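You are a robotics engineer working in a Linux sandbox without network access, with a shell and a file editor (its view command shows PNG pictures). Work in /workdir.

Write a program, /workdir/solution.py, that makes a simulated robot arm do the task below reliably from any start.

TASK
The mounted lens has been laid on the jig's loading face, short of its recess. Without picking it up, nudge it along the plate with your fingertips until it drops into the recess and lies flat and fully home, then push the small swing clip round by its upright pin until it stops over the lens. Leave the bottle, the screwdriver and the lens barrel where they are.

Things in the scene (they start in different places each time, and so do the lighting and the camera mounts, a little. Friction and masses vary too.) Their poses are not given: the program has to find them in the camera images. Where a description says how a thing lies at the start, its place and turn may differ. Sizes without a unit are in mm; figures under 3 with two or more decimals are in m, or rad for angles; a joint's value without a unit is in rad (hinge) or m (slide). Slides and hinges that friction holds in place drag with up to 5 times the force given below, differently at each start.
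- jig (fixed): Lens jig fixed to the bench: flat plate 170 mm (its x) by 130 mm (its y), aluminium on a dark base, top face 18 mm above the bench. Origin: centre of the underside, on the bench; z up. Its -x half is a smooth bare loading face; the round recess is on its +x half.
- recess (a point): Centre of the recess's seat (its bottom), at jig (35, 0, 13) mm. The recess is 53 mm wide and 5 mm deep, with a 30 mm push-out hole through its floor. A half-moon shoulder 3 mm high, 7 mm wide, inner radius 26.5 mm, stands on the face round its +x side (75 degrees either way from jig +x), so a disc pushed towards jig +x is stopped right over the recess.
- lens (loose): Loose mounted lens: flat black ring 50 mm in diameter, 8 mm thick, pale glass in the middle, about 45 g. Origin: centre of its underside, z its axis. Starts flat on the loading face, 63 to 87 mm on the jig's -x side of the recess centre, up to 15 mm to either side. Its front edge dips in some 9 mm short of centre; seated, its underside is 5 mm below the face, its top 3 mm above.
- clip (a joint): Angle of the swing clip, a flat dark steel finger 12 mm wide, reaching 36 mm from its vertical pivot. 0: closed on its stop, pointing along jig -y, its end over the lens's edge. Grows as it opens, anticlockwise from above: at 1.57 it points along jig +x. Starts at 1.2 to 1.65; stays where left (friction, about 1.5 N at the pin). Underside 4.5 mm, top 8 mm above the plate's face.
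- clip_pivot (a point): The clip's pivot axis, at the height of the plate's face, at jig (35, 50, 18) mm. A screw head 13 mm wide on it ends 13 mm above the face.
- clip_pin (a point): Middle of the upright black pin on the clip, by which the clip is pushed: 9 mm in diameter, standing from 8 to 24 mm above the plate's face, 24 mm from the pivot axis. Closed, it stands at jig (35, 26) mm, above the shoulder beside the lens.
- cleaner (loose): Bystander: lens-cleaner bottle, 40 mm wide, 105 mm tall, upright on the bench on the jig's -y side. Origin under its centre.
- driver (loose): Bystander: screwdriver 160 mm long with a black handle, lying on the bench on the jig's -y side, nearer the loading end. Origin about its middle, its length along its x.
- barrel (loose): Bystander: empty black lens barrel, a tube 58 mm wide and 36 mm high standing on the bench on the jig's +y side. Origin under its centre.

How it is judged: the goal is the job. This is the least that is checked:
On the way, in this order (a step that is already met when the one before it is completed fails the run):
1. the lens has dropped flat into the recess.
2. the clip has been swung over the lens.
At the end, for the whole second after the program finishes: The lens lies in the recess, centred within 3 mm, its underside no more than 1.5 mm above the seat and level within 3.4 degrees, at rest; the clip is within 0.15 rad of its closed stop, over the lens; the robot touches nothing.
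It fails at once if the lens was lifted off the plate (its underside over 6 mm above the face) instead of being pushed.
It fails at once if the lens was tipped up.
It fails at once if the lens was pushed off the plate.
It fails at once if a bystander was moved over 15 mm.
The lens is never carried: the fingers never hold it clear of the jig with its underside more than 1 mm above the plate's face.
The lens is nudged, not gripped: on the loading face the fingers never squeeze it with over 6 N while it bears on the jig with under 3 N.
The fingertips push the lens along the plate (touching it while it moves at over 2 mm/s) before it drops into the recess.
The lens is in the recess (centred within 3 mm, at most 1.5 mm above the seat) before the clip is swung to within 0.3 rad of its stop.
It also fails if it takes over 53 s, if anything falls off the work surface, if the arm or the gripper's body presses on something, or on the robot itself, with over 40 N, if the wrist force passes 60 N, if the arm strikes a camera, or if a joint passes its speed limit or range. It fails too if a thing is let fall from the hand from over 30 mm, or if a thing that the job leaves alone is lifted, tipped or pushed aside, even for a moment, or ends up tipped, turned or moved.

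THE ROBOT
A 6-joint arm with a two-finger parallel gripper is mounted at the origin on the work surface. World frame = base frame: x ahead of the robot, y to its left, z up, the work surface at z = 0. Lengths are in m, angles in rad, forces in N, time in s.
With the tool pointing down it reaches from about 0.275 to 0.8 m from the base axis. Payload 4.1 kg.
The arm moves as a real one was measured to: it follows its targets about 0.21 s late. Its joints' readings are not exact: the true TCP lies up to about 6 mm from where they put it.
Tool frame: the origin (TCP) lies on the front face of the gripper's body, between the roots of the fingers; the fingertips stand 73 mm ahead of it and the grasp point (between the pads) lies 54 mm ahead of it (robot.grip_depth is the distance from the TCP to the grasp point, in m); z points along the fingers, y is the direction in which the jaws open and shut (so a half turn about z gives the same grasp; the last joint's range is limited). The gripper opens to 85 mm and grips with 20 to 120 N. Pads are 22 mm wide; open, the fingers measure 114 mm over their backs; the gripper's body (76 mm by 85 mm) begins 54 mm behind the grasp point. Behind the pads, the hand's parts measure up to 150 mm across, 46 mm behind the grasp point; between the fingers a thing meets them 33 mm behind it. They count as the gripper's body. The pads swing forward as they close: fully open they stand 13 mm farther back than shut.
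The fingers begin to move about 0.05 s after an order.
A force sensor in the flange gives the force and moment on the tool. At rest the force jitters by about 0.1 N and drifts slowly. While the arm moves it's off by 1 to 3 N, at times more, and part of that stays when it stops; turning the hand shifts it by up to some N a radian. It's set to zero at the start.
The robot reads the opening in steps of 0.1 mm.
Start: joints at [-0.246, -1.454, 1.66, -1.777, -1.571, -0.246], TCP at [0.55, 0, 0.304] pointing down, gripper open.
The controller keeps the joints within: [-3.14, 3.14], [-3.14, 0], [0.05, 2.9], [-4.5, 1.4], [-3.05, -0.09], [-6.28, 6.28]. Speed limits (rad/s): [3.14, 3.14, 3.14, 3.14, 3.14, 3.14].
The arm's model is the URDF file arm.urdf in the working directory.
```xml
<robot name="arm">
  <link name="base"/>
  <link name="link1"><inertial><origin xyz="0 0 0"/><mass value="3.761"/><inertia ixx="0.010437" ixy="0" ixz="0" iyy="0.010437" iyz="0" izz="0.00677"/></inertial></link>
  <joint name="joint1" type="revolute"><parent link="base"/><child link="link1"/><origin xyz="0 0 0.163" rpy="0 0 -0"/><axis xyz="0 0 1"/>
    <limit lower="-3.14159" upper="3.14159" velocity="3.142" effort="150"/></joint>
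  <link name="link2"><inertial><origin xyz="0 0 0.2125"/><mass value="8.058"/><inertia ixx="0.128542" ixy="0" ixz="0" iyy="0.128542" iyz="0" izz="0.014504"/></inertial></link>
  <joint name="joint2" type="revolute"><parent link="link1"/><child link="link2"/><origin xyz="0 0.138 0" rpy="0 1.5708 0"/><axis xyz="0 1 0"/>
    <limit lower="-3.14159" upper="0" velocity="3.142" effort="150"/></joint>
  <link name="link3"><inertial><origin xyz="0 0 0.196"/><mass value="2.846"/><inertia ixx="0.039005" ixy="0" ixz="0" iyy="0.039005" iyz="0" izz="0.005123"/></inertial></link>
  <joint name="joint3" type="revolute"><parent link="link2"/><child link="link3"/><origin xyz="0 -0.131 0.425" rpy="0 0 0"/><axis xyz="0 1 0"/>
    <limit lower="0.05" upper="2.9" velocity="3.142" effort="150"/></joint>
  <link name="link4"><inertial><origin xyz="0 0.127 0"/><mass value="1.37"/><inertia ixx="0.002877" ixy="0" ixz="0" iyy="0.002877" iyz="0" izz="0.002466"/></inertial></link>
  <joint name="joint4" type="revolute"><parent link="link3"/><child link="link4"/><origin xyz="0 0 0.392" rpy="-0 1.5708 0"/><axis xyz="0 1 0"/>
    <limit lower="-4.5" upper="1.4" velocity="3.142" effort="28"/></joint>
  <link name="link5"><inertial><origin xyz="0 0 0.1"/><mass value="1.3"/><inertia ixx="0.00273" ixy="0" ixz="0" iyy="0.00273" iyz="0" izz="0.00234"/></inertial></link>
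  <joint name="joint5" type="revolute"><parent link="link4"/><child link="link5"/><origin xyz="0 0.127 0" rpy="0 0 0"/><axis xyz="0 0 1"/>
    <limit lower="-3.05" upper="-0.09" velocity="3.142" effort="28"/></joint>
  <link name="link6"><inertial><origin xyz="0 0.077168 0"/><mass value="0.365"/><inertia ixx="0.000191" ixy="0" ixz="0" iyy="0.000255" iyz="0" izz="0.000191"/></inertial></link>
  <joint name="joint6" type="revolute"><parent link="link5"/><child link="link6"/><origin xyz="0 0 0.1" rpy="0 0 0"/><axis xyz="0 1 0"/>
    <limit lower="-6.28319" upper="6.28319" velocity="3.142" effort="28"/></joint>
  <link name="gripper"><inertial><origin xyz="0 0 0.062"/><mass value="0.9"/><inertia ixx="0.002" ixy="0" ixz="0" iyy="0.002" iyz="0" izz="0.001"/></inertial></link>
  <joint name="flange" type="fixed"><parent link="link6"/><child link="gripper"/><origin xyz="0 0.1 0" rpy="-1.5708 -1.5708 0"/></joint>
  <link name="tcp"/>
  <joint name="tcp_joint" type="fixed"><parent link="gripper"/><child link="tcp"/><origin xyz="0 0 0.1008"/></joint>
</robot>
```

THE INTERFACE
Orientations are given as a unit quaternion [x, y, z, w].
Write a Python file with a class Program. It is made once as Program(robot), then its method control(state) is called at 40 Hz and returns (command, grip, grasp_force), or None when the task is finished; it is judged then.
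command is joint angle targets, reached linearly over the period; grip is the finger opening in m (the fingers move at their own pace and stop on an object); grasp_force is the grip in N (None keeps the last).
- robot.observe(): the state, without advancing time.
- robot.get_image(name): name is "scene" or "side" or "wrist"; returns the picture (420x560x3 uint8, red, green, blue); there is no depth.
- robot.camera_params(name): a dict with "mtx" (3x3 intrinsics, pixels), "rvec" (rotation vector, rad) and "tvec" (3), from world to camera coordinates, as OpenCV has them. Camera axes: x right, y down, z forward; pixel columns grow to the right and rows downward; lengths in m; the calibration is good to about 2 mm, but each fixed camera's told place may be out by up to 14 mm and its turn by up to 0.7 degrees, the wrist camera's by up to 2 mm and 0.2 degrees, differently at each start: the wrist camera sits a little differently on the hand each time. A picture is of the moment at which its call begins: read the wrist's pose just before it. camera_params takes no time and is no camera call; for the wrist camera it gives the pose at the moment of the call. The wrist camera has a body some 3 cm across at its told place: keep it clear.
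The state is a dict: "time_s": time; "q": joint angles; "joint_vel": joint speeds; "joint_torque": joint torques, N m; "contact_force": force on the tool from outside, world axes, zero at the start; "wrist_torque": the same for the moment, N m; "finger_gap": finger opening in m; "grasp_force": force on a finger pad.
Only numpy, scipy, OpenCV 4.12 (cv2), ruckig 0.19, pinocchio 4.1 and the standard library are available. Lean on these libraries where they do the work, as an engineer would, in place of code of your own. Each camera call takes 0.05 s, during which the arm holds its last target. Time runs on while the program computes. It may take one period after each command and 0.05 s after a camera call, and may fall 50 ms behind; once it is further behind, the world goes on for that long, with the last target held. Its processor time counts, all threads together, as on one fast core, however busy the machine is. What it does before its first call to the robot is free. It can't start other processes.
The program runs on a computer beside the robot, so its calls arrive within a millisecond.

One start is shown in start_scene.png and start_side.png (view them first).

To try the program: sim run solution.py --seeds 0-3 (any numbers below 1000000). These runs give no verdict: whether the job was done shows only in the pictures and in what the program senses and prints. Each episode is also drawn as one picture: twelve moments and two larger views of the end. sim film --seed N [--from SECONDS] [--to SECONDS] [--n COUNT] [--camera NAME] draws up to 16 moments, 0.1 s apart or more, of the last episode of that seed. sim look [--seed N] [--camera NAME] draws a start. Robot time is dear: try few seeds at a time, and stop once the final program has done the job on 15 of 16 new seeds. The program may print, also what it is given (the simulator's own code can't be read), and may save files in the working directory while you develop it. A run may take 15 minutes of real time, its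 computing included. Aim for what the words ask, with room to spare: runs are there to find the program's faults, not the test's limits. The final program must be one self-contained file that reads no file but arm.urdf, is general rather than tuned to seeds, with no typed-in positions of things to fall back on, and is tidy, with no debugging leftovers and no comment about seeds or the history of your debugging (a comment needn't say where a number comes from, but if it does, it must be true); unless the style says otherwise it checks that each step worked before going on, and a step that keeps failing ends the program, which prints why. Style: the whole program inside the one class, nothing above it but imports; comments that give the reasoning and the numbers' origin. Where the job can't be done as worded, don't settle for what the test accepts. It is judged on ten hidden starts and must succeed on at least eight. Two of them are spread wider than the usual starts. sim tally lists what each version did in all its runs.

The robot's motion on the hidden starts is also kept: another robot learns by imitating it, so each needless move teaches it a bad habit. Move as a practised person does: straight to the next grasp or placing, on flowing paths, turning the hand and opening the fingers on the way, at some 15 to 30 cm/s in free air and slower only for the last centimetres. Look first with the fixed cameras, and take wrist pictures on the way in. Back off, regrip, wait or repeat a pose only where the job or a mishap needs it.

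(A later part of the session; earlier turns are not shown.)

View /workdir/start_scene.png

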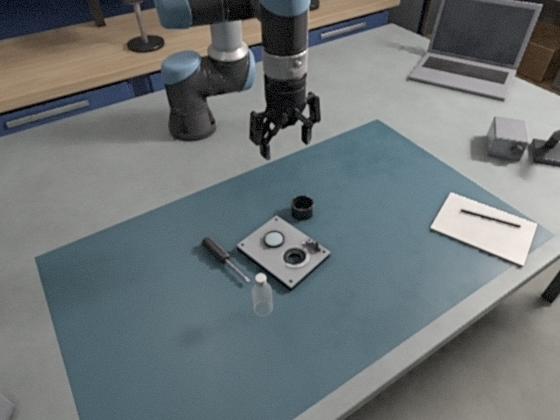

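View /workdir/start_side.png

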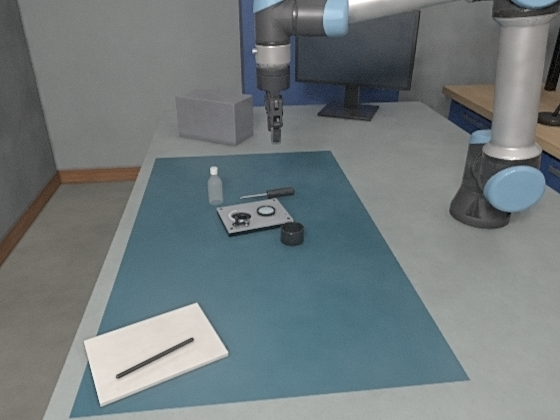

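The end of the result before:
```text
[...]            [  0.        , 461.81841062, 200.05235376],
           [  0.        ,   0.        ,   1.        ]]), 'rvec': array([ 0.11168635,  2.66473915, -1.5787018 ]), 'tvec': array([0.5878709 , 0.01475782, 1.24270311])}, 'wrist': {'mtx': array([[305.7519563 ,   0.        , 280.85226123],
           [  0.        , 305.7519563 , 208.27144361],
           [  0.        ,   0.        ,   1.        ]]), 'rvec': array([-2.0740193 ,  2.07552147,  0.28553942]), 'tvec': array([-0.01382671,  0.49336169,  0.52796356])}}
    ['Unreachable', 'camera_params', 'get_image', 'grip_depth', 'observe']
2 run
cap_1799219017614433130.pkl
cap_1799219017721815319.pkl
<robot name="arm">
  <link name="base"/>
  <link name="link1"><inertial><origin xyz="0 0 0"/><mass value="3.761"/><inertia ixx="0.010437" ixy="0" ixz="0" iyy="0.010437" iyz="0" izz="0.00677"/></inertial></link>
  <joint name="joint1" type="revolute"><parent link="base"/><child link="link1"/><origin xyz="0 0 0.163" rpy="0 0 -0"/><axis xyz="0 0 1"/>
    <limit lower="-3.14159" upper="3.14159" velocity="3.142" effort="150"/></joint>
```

```bash
cd /workdir; cat > dev/a.py <<'E'
import pickle,glob,cv2,numpy as np,pinocchio as pin
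np.set_printoptions(precision=4,suppress=True)
m=pin.buildModelFromUrdf('arm.urdf');d=m.createData()
for f in sorted(glob.glob('data/cap*')):
    D=pickle.load(open(f,'rb'))
    pin.framesForwardKinematics(m,d,D['st']['q']);T=d.oMf[m.getFrameId('tcp')].homogeneous
    print(T)
    for n in('scene','side','wrist'):
        p=D[n][0];R=cv2.Rodrigues(p['rvec'])[0];print(n,-R.T@p['tvec'])
    C=np.eye(4);C[:3,:3]=R.T;C[:3,3]=-R.T@p['tvec'];print(np.linalg.inv(T)@C)
cv2.imwrite('/tmp/m.png',cv2.resize(D['wrist'][1][...,::-1],None,fx=2.5,fy=2.5,interpolation=cv2.INTER_CUBIC))
E
python dev/a.py; for s in 3 4 5 6 7 8 9 10 11 12 13 14; do sim look --seed $s --camera wrist; done >/dev/null;  python -c "
import cv2,numpy as np
I=[cv2.imread(f'pics/look_{i}.png') for i in range(8,20)]
cv2.imwrite('/tmp/m2.png',np.vstack([np.hstack(I[i:i+3]) for i in (0,3,6,9)]))
"
```

View /tmp/m.png

View /tmp/m2.png

```text
[[ 1.      0.     -0.      0.55  ]
 [ 0.     -1.     -0.      0.    ]
 [-0.      0.     -1.      0.3039]
 [ 0.      0.      0.      1.    ]]
scene [ 1.1206 -0.3619  0.7218]
side [0.676  1.03   0.6101]
wrist [ 0.6177 -0.0141  0.3749]
[[-0.0007 -0.9627 -0.2704  0.0678]
 [ 1.     -0.0008  0.0002  0.0141]
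 [-0.0004 -0.2704  0.9627 -0.071 ]
 [ 0.      0.      0.      1.    ]]
[[ 1.      0.     -0.      0.55  ]
 [ 0.     -1.     -0.      0.    ]
 [-0.      0.     -1.      0.3039]
 [ 0.      0.      0.      1.    ]]
scene [ 1.1101 -0.3936  0.6979]
side [0.6775 1.0211 0.587 ]
wrist [ 0.6177 -0.0141  0.3749]
[[-0.0007 -0.9627 -0.2704  0.0678]
 [ 1.     -0.0008  0.0002  0.0141]
 [-0.0004 -0.2704  0.9627 -0.071 ]
 [ 0.      0.      0.      1.    ]]
```

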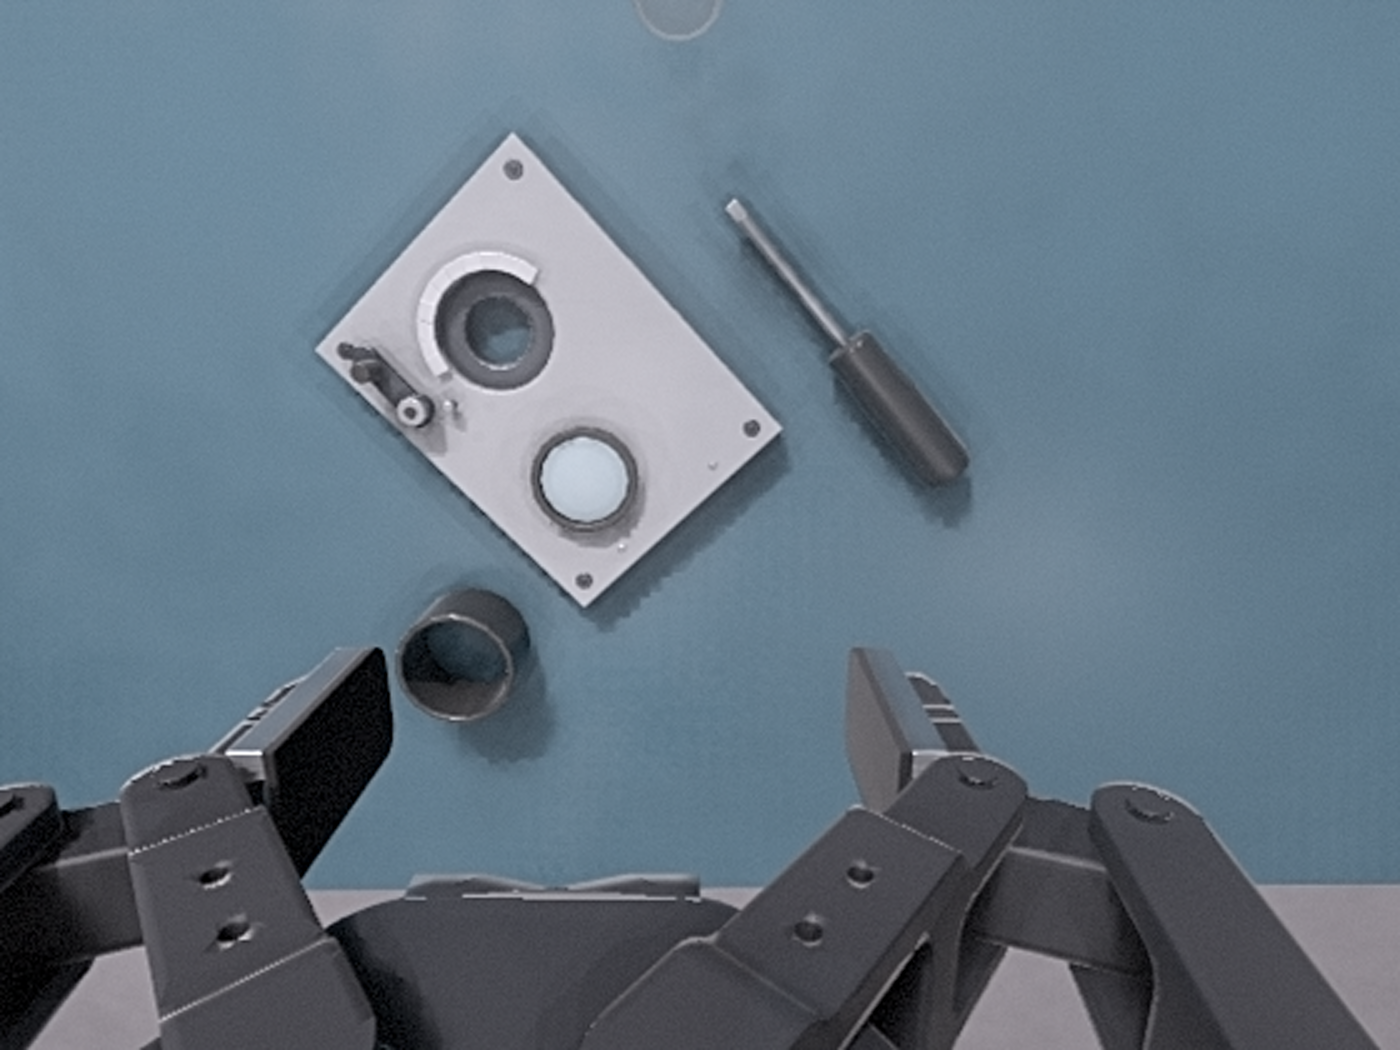

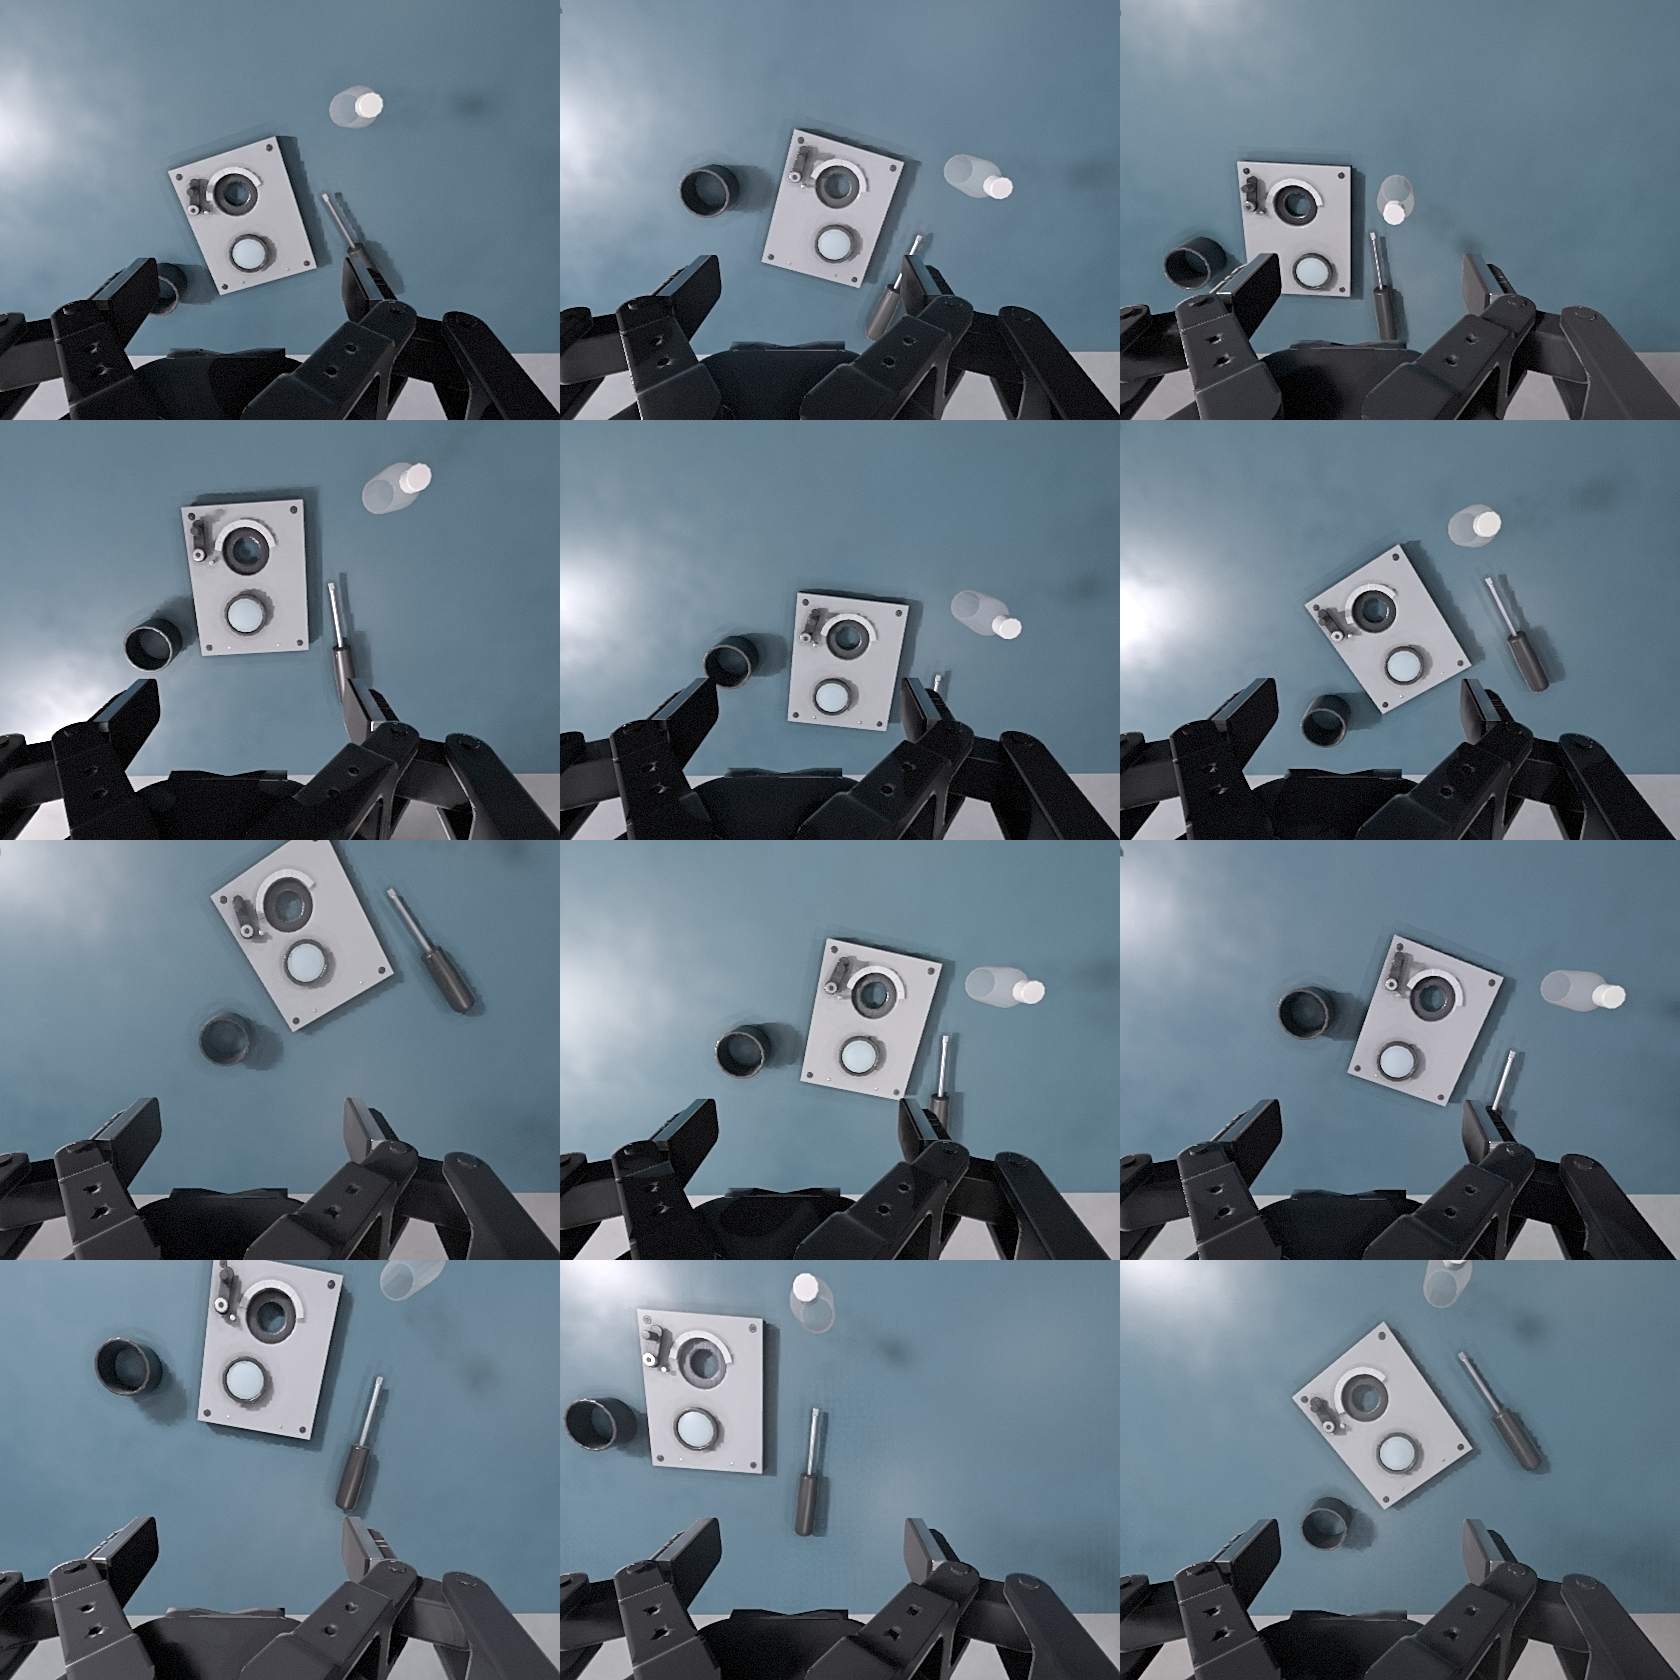

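```bash
cd /workdir; cat > dev/base.py <<'E'
import cv2
import numpy as np
import pinocchio as pin
import ruckig
from scipy.optimize import least_squares


class Base:
    DT = 0.025
    FACE = 0.018
    HALF = np.array([0.085, 0.065])
    RECESS = np.array([0.035, 0.0])
    TIP = 0.073
    def __init__(self, robot):
        self.robot = robot
        self.model = pin.buildModelFromUrdf("arm.urdf")
        self.data = self.model.createData()
        self.tcp = self.model.getFrameId("tcp")
        cv2.setNumThreads(1)
        self.templates = self.jig_templates()

    @staticmethod
    def rot(a):
        c, s = np.cos(a), np.sin(a)
        return np.array([[c, -s, 0], [s, c, 0], [0, 0, 1]])

    def to_world(self, jig, p):
        return np.asarray(p) @ self.rot(jig[3]).T + jig[:3]

    def shoot(self, name):
        c = self.robot.camera_params(name)
        img = self.robot.get_image(name)
        return self.view(c, img)

    def view(self, c, img):
        P = c["mtx"] @ np.column_stack([cv2.Rodrigues(c["rvec"])[0], c["tvec"]])
        return P, img[..., 0].astype(np.float32)

    @staticmethod
    def project(P, p):
        h = p @ P[:, :3].T + P[:, 3]
        return h[..., :2] / h[..., 2:]

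    @staticmethod
    def sample(img, uv):
        f = uv.astype(np.float32).reshape(len(uv), -1, 2)
        return cv2.remap(img, f, None, cv2.INTER_LINEAR, borderMode=cv2.BORDER_REPLICATE).reshape(uv.shape[:-1])

    CELL = 0.004
    def jig_templates(self):
        g = (np.arange(4*55) - (4*55-1)/2) * self.CELL/4
        out = []
        for yaw in np.radians(np.arange(-180, 180, 10)):
            x, y = np.meshgrid(g, g)
            u, v = x*np.cos(yaw)+y*np.sin(yaw), -x*np.sin(yaw)+y*np.cos(yaw)
            plate = (abs(u) < .085) & (abs(v) < .065)
            light = plate & (np.hypot(u-.035, v) > .0265)
            used = (abs(u) < .100) & (abs(v) < .080) & (np.hypot(u+.04, v) > .035)
            t = np.where(used, light - light[used].mean(), 0).astype(np.float32)
            out.append((yaw, cv2.resize(t, (55, 55), interpolation=cv2.INTER_AREA)))
        return out

    def top_view(self, view, corner, size, cell, z):
        P, img = view
        H = P @ np.array([[cell, 0, corner[0]], [0, cell, corner[1]], [0, 0, z], [0, 0, 1]])
        return cv2.warpPerspective(img, H, size, flags=cv2.INTER_LINEAR | cv2.WARP_INVERSE_MAP, borderMode=cv2.BORDER_REPLICATE)

    def coarse(self, views):
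        corner = np.array([0.15, -0.55])
        tops = [self.top_view(v, corner, (200, 275), self.CELL, self.FACE) for v in views]
        best = (-1,)
        for yaw, t in self.templates:
            maps = [cv2.matchTemplate(top, t, cv2.TM_CCOEFF_NORMED) for top in tops]
            s = sum(cv2.dilate(m, np.ones((9, 9))) + .2*cv2.blur(m,(5,5)) for m in maps)/len(maps)/1.2
            _, v, _, loc = cv2.minMaxLoc(s)
            best = max(best, (v, yaw, loc))
        v, yaw, loc = best
        return v, np.r_[corner + (np.array(loc)+27)*self.CELL, self.FACE, yaw]

    def fk(self, q):
        pin.framesForwardKinematics(self.model, self.data, q)
        return self.data.oMf[self.tcp].copy()

    def ik(self, p, q):
        goal = pin.SE3(self.rot(p[3]) @ np.diag([1., -1, -1]), p[:3] + [0, 0, self.TIP])
        for _ in range(3):
            e = pin.log6(self.fk(q).actInv(goal)).vector
            q = q + np.linalg.solve(pin.computeFrameJacobian(self.model, self.data, q, self.tcp), e)
        return q
E
cat > dev/b.py <<'E'
import sys,pickle,glob,time; sys.path.insert(0,'dev')
from base import *
b=Base(None)
for f in sorted(glob.glob('data/cap*')):
    D=pickle.load(open(f,'rb'))
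    V=[b.view(*D[n]) for n in('scene','side','wrist')]
    t=time.time();print(b.coarse(V[:2]),time.time()-t)
    for v in V: print('  ',b.coarse([v]))
E
python dev/b.py
```

```text
(0.589701235294342, array([ 0.634     , -0.066     ,  0.018     , -0.34906585])) 0.07205724716186523
   (0.6439247727394104, array([ 0.618     , -0.082     ,  0.018     , -0.34906585]))
   (0.6094843149185181, array([ 0.642     , -0.058     ,  0.018     , -0.34906585]))
   (0.6221922636032104, array([ 0.626     , -0.094     ,  0.018     , -0.34906585]))
(0.6240614652633667, array([0.586    , 0.054    , 0.018    , 0.6981317])) 0.06461668014526367
   (0.6567678451538086, array([0.59     , 0.05     , 0.018    , 0.6981317]))
   (0.6103347539901733, array([0.582    , 0.062    , 0.018    , 0.6981317]))
   (0.6162530183792114, array([0.582    , 0.054    , 0.018    , 0.6981317]))
```

```bash
cd /workdir; cat >> dev/base.py <<'E'

    def on_plane(self, P, uv, z):
        H = np.column_stack([P[:, 0], P[:, 1], P[:, 2]*z + P[:, 3]])
        h = np.column_stack([uv, np.ones(len(uv))]) @ np.linalg.inv(H).T
        return np.column_stack([h[:, :2]/h[:, 2:], np.full(len(uv), z)])

    def local(self, view, jig):
        corner = jig[:2] - 0.18
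        top = self.top_view(view, corner, (91, 91), self.CELL, self.FACE)
        best=(-1,)
        for yaw, t in self.templates:
            if np.cos(yaw-jig[3]) > .9:
                _, v, _, loc = cv2.minMaxLoc(cv2.matchTemplate(top, t, cv2.TM_CCOEFF_NORMED))
                best = max(best, (v, yaw, loc))
        v, yaw, loc = best
        return v, np.r_[corner + (np.array(loc)+27)*self.CELL, self.FACE, yaw]

    def outline(self):
        pts, nrm = [], []
        for axis in (0, 1):
            for sign in (-1, 1):
                for s in np.arange(-self.HALF[1-axis]+.005, self.HALF[1-axis]-.004, .005):
                    p, n = np.zeros(3), np.zeros(3)
                    p[axis], p[1-axis], n[axis] = sign*self.HALF[axis], s, sign
                    pts.append(p); nrm.append(n)
        for a in np.radians(np.arange(85, 276, 7)):
            n = np.array([np.cos(a), np.sin(a), 0])
            pts.append(np.r_[self.RECESS, 0] + .0265*n); nrm.append(-n)
        return np.array(pts), np.array(nrm)

    def edges(self, view, pts, nrm, reach, rows=420):
        P, img = view
        s = np.linspace(-reach, reach, 41)
        uv = self.project(P, pts[:, None] + s[:, None]*nrm[:, None])
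        prof = self.sample(cv2.GaussianBlur(img,(0,0),.8), uv)
        drop = prof[:, :-2] - prof[:, 2:]
        k = drop[:, 1:-1].argmax(1) + 1
        i = np.arange(len(k))
        a, b, c = drop[i, k-1], drop[i, k], drop[i, k+1]
        frac = np.clip(.5*(a-c)/np.minimum(a-2*b+c, -1e-6), -.5, .5)
        at = s[k+1] + frac*(s[1]-s[0])
        px = np.linalg.norm(uv[:, 2]-uv[:, 0], axis=1)
        ok = (b/px > 5) & ((uv > 2) & (uv < [557, rows])).all((1, 2))
        return self.project(P, pts + at[:, None]*nrm), ok

    def fit(self, view, jig, reaches=(.010,.004,.002), rows=235):
        pts, nrm = self.outline()
        for reach in reaches:
            uv, ok = self.edges(view, self.to_world(jig, pts), nrm @ self.rot(jig[3]).T, reach, rows)
            def res(j):
                p = (self.on_plane(view[0], uv[ok], j[2]) - j[:3]) @ self.rot(j[3])
                return ((p - pts[ok])*nrm[ok]).sum(1)*1e3
            r = least_squares(res, jig, loss="cauchy", f_scale=reach*150, x_scale=[1,1,1,10], max_nfev=8)
            jig = r.x
        return jig, r.fun, uv[ok]
E
cat > dev/probe_tail.py <<'E'

import pickle,time
class Program(Base):
    def __init__(s, robot):
        super().__init__(robot)
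        s.log=[];s.pics=[]
        s.otg=ruckig.Ruckig(4,s.DT);s.i=ruckig.InputParameter(4);s.o=ruckig.OutputParameter(4)
        s.g=s.run();s.q=None;s.grip=.085
    def shoot(s,name):
        st=s.robot.observe();c=s.robot.camera_params(name);img=s.robot.get_image(name)
        s.pics.append((name,st,c,img));return s.view(c,img)
    def go(s,p,v=.25,until=None):
        s.i.target_position=list(p);s.i.max_velocity=[v,v,v,1.2];s.i.max_acceleration=[.8,.8,.8,3];s.i.max_jerk=[4,4,4,15]
        while True:
            r=s.otg.update(s.i,s.o);s.o.pass_to_input(s.i);s.p=np.array(s.o.new_position)
            yield
            if r==ruckig.Result.Finished or (until and until()):return
    def wait(s,t):
        for _ in range(int(t/s.DT)):yield
    def run(s):
        s.q=s.st['q'];T=s.fk(s.q);s.p=np.r_[T.translation-[0,0,s.TIP],0];s.i.current_position=list(s.p)
        v,jig=s.coarse([s.shoot('scene'),s.shoot('side')]);s.shoot('wrist')
        s.grip=.024
        at=lambda x,y,z:np.r_[s.to_world(jig,[x,y,z]),jig[3]]
        yield from s.go(at(-.08,0,.10));yield from s.wait(.5)
        w=s.shoot('wrist');v,jig=s.local(w,jig);jig,r,_=s.fit(w,jig);print(v,jig,np.median(abs(r)))
        yield from s.go(at(-.08,0,.04));s.shoot('wrist');yield from s.wait(.5)
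        w=s.shoot('wrist');jig,r,_=s.fit(w,jig);print(jig,np.median(abs(r)))
        yield from s.go(at(-.03,0,.04));yield from s.wait(.5)
        w=s.shoot('wrist');j2,r,_=s.fit(w,jig);print(j2,np.median(abs(r)))
        s.grip=.012
        yield from s.go(at(-.01,-.05,.04));yield from s.go(at(-.01,-.05,.007));yield from s.wait(.4)
        s.shoot('wrist')
        f0=s.st['contact_force'][2]
        yield from s.go(at(-.01,-.05,-.007),.005,lambda:s.st['contact_force'][2]-f0>4)
        print('touch',s.fk(s.st['q']).translation[2]-s.TIP,s.p[2],s.st['finger_gap'])
        yield from s.go(at(-.01,-.05,.02));yield from s.wait(.3)
    def control(s,st):
        s.st=st
        try:next(s.g)
        except StopIteration:
            pickle.dump((s.log,s.pics),open(f'data/probe_{time.time_ns()}.pkl','wb'));return None
        s.q=s.ik(s.p,s.q);s.log.append((st,s.p.copy()))
        return s.q,s.grip,20
E
cat dev/base.py dev/probe_tail.py > dev/probe.py; sim run dev/probe.py --seeds 1-3
```

```text
seed 1: ran (10.3 s)
  peaks (forces smoothed over 0.04 s; joint_speed as a share of its limit): {'wrist_N': 13.64, 'joint_speed': 0.34}
  printed:
    0.4935155212879181 [0.58068862 0.0539994  0.02342455 0.75012605] 0.14294229713054502
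    [0.58052679 0.05408319 0.02302191 0.74849048] 0.15578715604024768
    [0.58098921 0.05408357 0.02331595 0.7504764 ] 0.19268422798244977
    touch 0.02224500313421411 0.02119869120688335 0.011970000000000001
seed 2: ran (10.37 s, 0.05 s of it while the program computed)
  peaks (forces smoothed over 0.04 s; joint_speed as a share of its limit): {'wrist_N': 14.82, 'joint_speed': 0.17}
  printed:
    0.5109713673591614 [ 0.62324303 -0.09253388  0.02442446 -0.28014158] 0.22460392643960253
    [ 0.62246221 -0.09242166  0.02367247 -0.2802591 ] 0.15794080837576527
    [ 0.62239048 -0.0928468   0.02357332 -0.27652956] 0.18305568116173954
    touch 0.022269555105988395 0.021224242014086115 0.011970000000000001
seed 3: ran (10.45 s)
  peaks (forces smoothed over 0.04 s; joint_speed as a share of its limit): {'wrist_N': 21.6, 'joint_speed': 0.28}
  printed:
    0.527766764163971 [0.50226821 0.02990836 0.02412834 0.30914168] 0.18809161206344333
    [0.50214576 0.03023407 0.02373027 0.31052374] 0.1431812091424317
    [0.50255213 0.02994224 0.02361935 0.310366  ] 0.15626504435832522
    touch 0.021488070543258422 0.020407041916887494 0.011970000000000001
seed 1 drawn, picture: /workdir/pics/film_5_1.png
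seed 2 drawn, picture: /workdir/pics/film_5_2.png
seed 3 drawn, picture: /workdir/pics/film_5_3.png
3 run
```

```bash
cd /workdir; python -c "import matplotlib; print(matplotlib.__version__)"; cat > dev/c.py <<'E'
import sys,pickle,glob,time; sys.path.insert(0,'dev')
from base import *
np.set_printoptions(precision=4,suppress=True,linewidth=170)
b=Base(None)
rows=[]
for f in sorted(glob.glob('data/probe*')):
    log,pics=pickle.load(open(f,'rb'))
    rows.append(np.hstack([pics[i][3][...,::-1] for i in (3,5,6)]))
    v,jig=b.coarse([b.view(*p[2:]) for p in pics[:2]])
    for n,st,c,img in pics[2:7]:
        w=b.view(c,img);t=time.time();j,r,uv=b.fit(w,b.local(w,jig)[1] if st['time_s']<3.0 and len(rows) and n and st is pics[2][1] else j);print(round(st['time_s'],2),j,len(r),np.median(abs(r)),time.time()-t)
cv2.imwrite('/tmp/m.png',np.vstack(rows))
for st,p in log[:70:2]+log[-70:-20]:
    a=b.fk(st['q']).translation-[0,0,b.TIP]
    print(round(st['time_s'],3),p[:3]*1e3,a*1e3,st['contact_force'].round(1),st['finger_gap'])
P=w[0];cell=.00015
H=P@np.vstack([np.column_stack([b.rot(j[3])[:,0]*cell,-b.rot(j[3])[:,1]*cell,b.to_world(j,[-.1,.075,0])]),[0,0,1]])
n,st,c,img=pics[3];P=b.view(c,img)[0]
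H=P@np.vstack([np.column_stack([b.rot(j[3])[:,0]*cell,-b.rot(j[3])[:,1]*cell,b.to_world(j,[-.09,.075,0])]),[0,0,1]])
cv2.imwrite('/tmp/m2.png',cv2.warpPerspective(img[...,::-1],H,(1200,1000),flags=cv2.INTER_CUBIC|cv2.WARP_INVERSE_MAP))
E
python dev/c.py
```

View /tmp/m.png

View /tmp/m2.png

```text
0.1 [0.5818 0.0547 0.0238 0.7485] 138 0.17027074067048342 0.0251162052154541
1.85 [0.5807 0.054  0.0234 0.7496] 114 0.15283923875680053 0.015528678894042969
2.67 [0.5805 0.0542 0.0232 0.7482] 82 0.14491189234850235 0.014422893524169922
3.23 [0.5805 0.0541 0.023  0.7481] 80 0.16703103938282143 0.01306295394897461
4.45 [0.581  0.0541 0.0233 0.7501] 99 0.1764786193573918 0.016144514083862305
0.1 [0.5029 0.0287 0.0239 0.3096] 93 0.24697526917192225 0.022464275360107422
1.68 [0.5023 0.0298 0.0241 0.3098] 112 0.21165552036345875 0.017827987670898438
2.5 [0.5021 0.0302 0.0235 0.3109] 82 0.20100552676795852 0.014739751815795898
3.05 [0.5022 0.0302 0.0237 0.3109] 80 0.16118456481658344 0.013482332229614258
4.33 [0.5025 0.0299 0.0236 0.3105] 99 0.1372323778521395 0.014428138732910156
0.15 [ 0.6238 -0.0933  0.0255 -0.2818] 144 0.22673571992812297 0.021227598190307617
1.7 [ 0.6233 -0.0925  0.0243 -0.2805] 113 0.19492528312310686 0.014709234237670898
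2.52 [ 0.6224 -0.0926  0.0235 -0.2781] 82 0.1854489053787498 0.01499795913696289
3.08 [ 0.6224 -0.0925  0.0237 -0.2808] 80 0.16512425343157264 0.013833999633789062
4.35 [ 0.6224 -0.0928  0.0235 -0.2773] 99 0.1942353046938683 0.014233112335205078
0.0 [549.9934   0.0023 230.8949] [549.983    0.0127 230.9053] [0. 0. 0.] 0.085386
0.25 [550.2439  -0.2685 230.6241] [549.9814   0.0131 230.9117] [-0.1 -0.2  0. ] 0.085386
0.3 [550.737   -1.2873 229.6033] [549.9893  -0.0021 230.9013] [ 0.1 -0.2 -0. ] 0.079914
0.35 [551.241   -3.2495 227.3324] [550.0436  -0.0817 230.8505] [-0.  -0.2  0. ] 0.073188
0.4 [551.745   -5.7309 223.322 ] [550.2018  -0.3146 230.6106] [0.1 0.1 0.3] 0.066234
0.45 [552.2491  -8.3056 217.322 ] [550.4767  -0.9587 229.9309] [0.1 0.4 0.2] 0.059052
0.5 [552.7531 -10.8803 209.3537] [550.8442  -2.0876 228.4698] [-0.3 -0.1  0.6] 0.051642
0.55 [553.2571 -13.455  199.7497] [551.2655  -3.6747 225.8296] [0.  0.3 1.3] 0.044004
0.6 [553.7611 -16.0297 189.008 ] [551.7865  -5.614  221.8533] [-0.2  0.1  0.5] 0.036138
0.65 [554.2651 -18.6044 177.6288] [552.3451  -7.788  216.2056] [-0.7  0.4  1. ] 0.028272000000000002
0.7 [554.7691 -21.1792 166.112 ] [552.9104 -10.1169 209.1303] [0.8 0.4 1.1] 0.024168000000000002
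0.75 [555.2732 -23.7539 154.9576] [553.4984 -12.5487 200.7149] [ 0.4 -0.7  0.3] 0.024054000000000002
0.8 [555.7772 -26.3286 144.6657] [554.0861 -15.046  191.232 ] [-0.6 -0.2  1.7] 0.024054000000000002
0.85 [556.2812 -28.9033 135.7362] [554.6565 -17.5805 181.0754] [-0.  -0.4  0.4] 0.024054000000000002
0.9 [556.7852 -31.478  128.6374] [555.1942 -20.1273 170.6748] [ 0.  -1.   0.5] 0.024054000000000002
0.95 [557.2892 -34.0431 123.5369] [555.6844 -22.6847 160.4864] [-0.3 -0.2  0.4] 0.024054000000000002
1.0 [557.7932 -36.3528 120.365 ] [556.1242 -25.2301 150.9623] [-0.5  0.1  0.4] 0.024054000000000002
1.05 [558.2973 -37.9202 118.7182] [556.5257 -27.7674 142.523 ] [ 0.  -0.9 -0.4] 0.024054000000000002
1.1 [558.7281 -38.5418 118.0965] [556.9094 -30.2481 135.4759] [-0.2 -0.9 -0.5] 0.024054000000000002
1.15 [558.8246 -38.6384 118.    ] [557.2959 -32.5392 129.9421] [-0.7 -1.4  0.4] 0.024054000000000002
1.2 [558.8246 -38.6384 118.    ] [557.6848 -34.4529 125.8653] [-1.1 -0.7 -0.7] 0.024054000000000002
1.25 [558.8246 -38.6384 118.    ] [558.0752 -35.8867 123.1684] [-0.3 -0.7 -0.5] 0.024054000000000002
1.3 [558.8246 -38.6384 118.    ] [558.2976 -36.8665 121.2213] [-0.6 -1.2 -0.4] 0.024054000000000002
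1.35 [558.8246 -38.6384 118.    ] [558.4742 -37.5155 120.0004] [-0.6 -0.8 -0.4] 0.024054000000000002
1.4 [558.8246 -38.6384 118.    ] [558.5999 -37.9323 119.2423] [-0.1 -0.6 -0.3] 0.024054000000000002
1.45 [558.8246 -38.6384 118.    ] [558.6803 -38.1977 118.7716] [-0.5 -0.9 -0.1] 0.024054000000000002
1.5 [558.8246 -38.6384 118.    ] [558.7331 -38.3654 118.4768] [-0.  -1.2 -0.4] 0.024054000000000002
1.55 [558.8246 -38.6384 118.    ] [558.7648 -38.4715 118.2903] [-0.1 -0.8  0.2] 0.024054000000000002
1.6 [558.8246 -38.6384 118.    ] [558.7879 -38.5337 118.1832] [-0.3 -0.9  0.1] 0.024054000000000002
1.65 [558.8246 -38.6384 118.    ] [558.8018 -38.5699 118.1127] [-0.3 -1.   0.3] 0.024054000000000002
1.7 [558.8142 -38.6488 117.9896] [558.8116 -38.6005 118.0695] [-0.5 -0.9  0.4] 0.024054000000000002
1.8 [558.5434 -38.9196 117.7188] [558.8194 -38.6236 118.0287] [-0.7 -0.9  0.3] 0.024054000000000002
1.85 [557.7278 -39.9405 116.6979] [558.8185 -38.6395 118.0163] [-0.5 -0.9 -0.1] 0.024054000000000002
1.9 [556.712  -42.0519 114.4271] [558.7683 -38.6963 117.9582] [-0.4 -0.7  0.4] 0.024054000000000002
1.95 [555.6924 -44.928  110.4711] [558.5662 -38.9646 117.707 ] [-0.7 -0.5  0.3] 0.024054000000000002
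7.325 [ 599.0221 -137.7048   25.4742] [ 599.0227 -137.7      26.5999] [-0.7 -0.6  0.3] 0.011970000000000001
7.35 [ 599.0221 -137.7048   25.3492] [ 599.0229 -137.7001   26.4707] [-0.7 -0.3  0.2] 0.011970000000000001
7.375 [ 599.0221 -137.7048   25.2242] [ 599.0248 -137.7089   26.3523] [-0.6 -0.4  0.2] 0.011970000000000001
7.4 [ 599.0221 -137.7048   25.0992] [ 599.0227 -137.708    26.2218] [-0.7 -0.5  0.4] 0.011970000000000001
7.425 [ 599.0221 -137.7048   24.9742] [ 599.0214 -137.7073   26.0986] [-0.7 -0.6  0.2] 0.011970000000000001
7.45 [ 599.0221 -137.7048   24.8492] [ 599.0193 -137.7063   25.9681] [-0.5 -0.6  0.1] 0.011970000000000001
7.475 [ 599.0221 -137.7048   24.7242] [ 599.0248 -137.709    25.851 ] [-0.9 -0.7  0.3] 0.011970000000000001
7.5 [ 599.0221 -137.7048   24.5992] [ 599.0243 -137.7008   25.7206] [-0.6 -0.6  0.3] 0.011970000000000001
7.525 [ 599.0221 -137.7048   24.4742] [ 599.0228 -137.7      25.5973] [-0.2 -0.5  0.6] 0.011970000000000001
7.55 [ 599.0221 -137.7048   24.3492] [ 599.0238 -137.7085   25.4718] [-0.5 -0.7  0.3] 0.011970000000000001
7.575 [ 599.0221 -137.7048   24.2242] [ 599.025  -137.7038   25.3498] [-0.4 -0.6  0.2] 0.011970000000000001
7.6 [ 599.0221 -137.7048   24.0992] [ 599.0207 -137.707    25.2254] [-0.7 -0.5  0.4] 0.011970000000000001
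7.625 [ 599.0221 -137.7048   23.9742] [ 599.0205 -137.7069   25.0962] [-0.7 -0.5  0. ] 0.011970000000000001
7.65 [ 599.0221 -137.7048   23.8492] [ 599.023  -137.7081   24.9707] [-0.8 -0.9  0.1] 0.011970000000000001
7.675 [ 599.0221 -137.7048   23.7242] [ 599.023  -137.7001   24.8476] [-0.4 -1.   0.1] 0.011970000000000001
7.7 [ 599.0221 -137.7048   23.5992] [ 599.0186 -137.7087   24.7244] [-0.4 -0.4 -0.1] 0.011970000000000001
7.725 [ 599.0221 -137.7048   23.4742] [ 599.022  -137.7076   24.5989] [-0.3 -0.8 -0.1] 0.011970000000000001
7.75 [ 599.0221 -137.7048   23.3492] [ 599.0218 -137.7075   24.4698] [-0.7 -0.7 -0.3] 0.011970000000000001
7.775 [ 599.0221 -137.7048   23.2242] [ 599.0264 -137.7018   24.3515] [-0.3 -0.4 -0.1] 0.011970000000000001
7.8 [ 599.0221 -137.7048   23.0992] [ 599.0223 -137.7078   24.2212] [-0.6 -0.7  0. ] 0.011970000000000001
7.825 [ 599.0221 -137.7048   22.9742] [ 599.0221 -137.6997   24.098 ] [-0.6 -0.5 -0.1] 0.011970000000000001
7.85 [ 599.0221 -137.7048   22.8492] [ 599.0243 -137.7008   23.9726] [-0.6 -0.6 -0. ] 0.011970000000000001
7.875 [ 599.0221 -137.7048   22.7242] [ 599.023  -137.7081   23.8507] [-0.6 -0.9 -0. ] 0.011970000000000001
7.9 [ 599.0221 -137.7048   22.5992] [ 599.0236 -137.7031   23.7241] [-1.  -0.8 -0.3] 0.011970000000000001
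7.925 [ 599.0221 -137.7048   22.4742] [ 599.0241 -137.7007   23.595 ] [-0.5 -0.7 -0.1] 0.011970000000000001
7.95 [ 599.0221 -137.7048   22.3492] [ 599.027  -137.702    23.4767] [-0.6 -0.8  0.3] 0.011970000000000001
7.975 [ 599.0221 -137.7048   22.2242] [ 599.0215 -137.7101   23.3465] [-0.4 -0.9  0.4] 0.011970000000000001
8.0 [ 599.0221 -137.7048   22.0992] [ 599.0246 -137.7089   23.2211] [-0.1 -1.   0.2] 0.011970000000000001
8.025 [ 599.0221 -137.7048   21.9742] [ 599.0215 -137.7101   23.098 ] [-0.2 -0.9  0.4] 0.011970000000000001
8.05 [ 599.0221 -137.7048   21.8492] [ 599.0243 -137.7007   22.9761] [-0.2 -0.7  0.3] 0.011970000000000001
8.075 [ 599.0221 -137.7048   21.7242] [ 599.0225 -137.7078   22.8496] [-0.5 -0.6  0.8] 0.011970000000000001
8.1 [ 599.0221 -137.7048   21.5992] [ 599.0217 -137.7075   22.7205] [-0.2 -0.9  0.9] 0.011970000000000001
8.125 [ 599.0221 -137.7048   21.4742] [ 599.025  -137.7037   22.6023] [-0.  -0.4  0.7] 0.011970000000000001
8.15 [ 599.0221 -137.7048   21.3492] [ 599.0269 -137.7046   22.477 ] [ 0.  -0.7  0.4] 0.011970000000000001
8.175 [ 599.0221 -137.7048   21.2242] [ 599.024  -137.7086   22.354 ] [-0.6 -0.9  0.8] 0.011970000000000001
8.2 [ 599.0221 -137.7048   21.1097] [ 599.0397 -137.7241   22.2696] [-1.8 -0.   4.5] 0.011970000000000001
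8.225 [ 599.0221 -137.7048   21.0576] [ 599.0452 -137.7267   22.2284] [-3.6  0.3  6.6] 0.011970000000000001
8.25 [ 599.0221 -137.7048   21.1305] [ 599.0493 -137.7287   22.1933] [-4.9  1.   8.7] 0.011970000000000001
8.275 [ 599.0221 -137.7048   21.3909] [ 599.05   -137.7291   22.1677] [-5.7  0.9 10.5] 0.011970000000000001
8.3 [ 599.0221 -137.7048   21.9013] [ 599.0541 -137.7311   22.1529] [-6.9  1.9 12.5] 0.011970000000000001
8.325 [ 599.0221 -137.7048   22.7242] [ 599.0514 -137.7272   22.1249] [-7.5  2.1 13.6] 0.011970000000000001
8.35 [ 599.0221 -137.7048   23.8902] [ 599.0498 -137.7238   22.1222] [-7.8  2.1 14.4] 0.011970000000000001
8.375 [ 599.0221 -137.7048   25.3497] [ 599.0522 -137.7196   22.1414] [-7.7  1.9 12.8] 0.011970000000000001
8.4 [ 599.0221 -137.7048   27.0401] [ 599.0484 -137.7151   22.1907] [-5.8  1.3  9.9] 0.011970000000000001
8.425 [ 599.0221 -137.7048   28.8989] [ 599.0225 -137.7001   22.2583] [-3.1  0.2  5.1] 0.011970000000000001
8.45 [ 599.0221 -137.7048   30.8637] [ 599.0096 -137.6858   22.3996] [-0.2 -0.8 -0.2] 0.011970000000000001
8.475 [ 599.0221 -137.7048   32.8718] [ 598.994  -137.6783   22.6846] [ 0.1 -1.  -0.2] 0.011970000000000001
8.5 [ 599.0221 -137.7048   34.8608] [ 598.9753 -137.672    23.2156] [-0.1 -1.  -0.7] 0.011970000000000001
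8.525 [ 599.0221 -137.7048   36.7683] [ 598.9625 -137.6712   23.9748] [-0.  -0.9 -0.7] 0.011970000000000001
8.55 [ 599.0221 -137.7048   38.5316] [ 598.9596 -137.6778   24.9516] [-0.2 -0.7 -0.9] 0.011970000000000001
Traceback (most recent call last):
  File "<string>", line 1, in <module>
    import matplotlib; print(matplotlib.__version__)
    ^^^^^^^^^^^^^^^^^
ModuleNotFoundError: No module named 'matplotlib'
```

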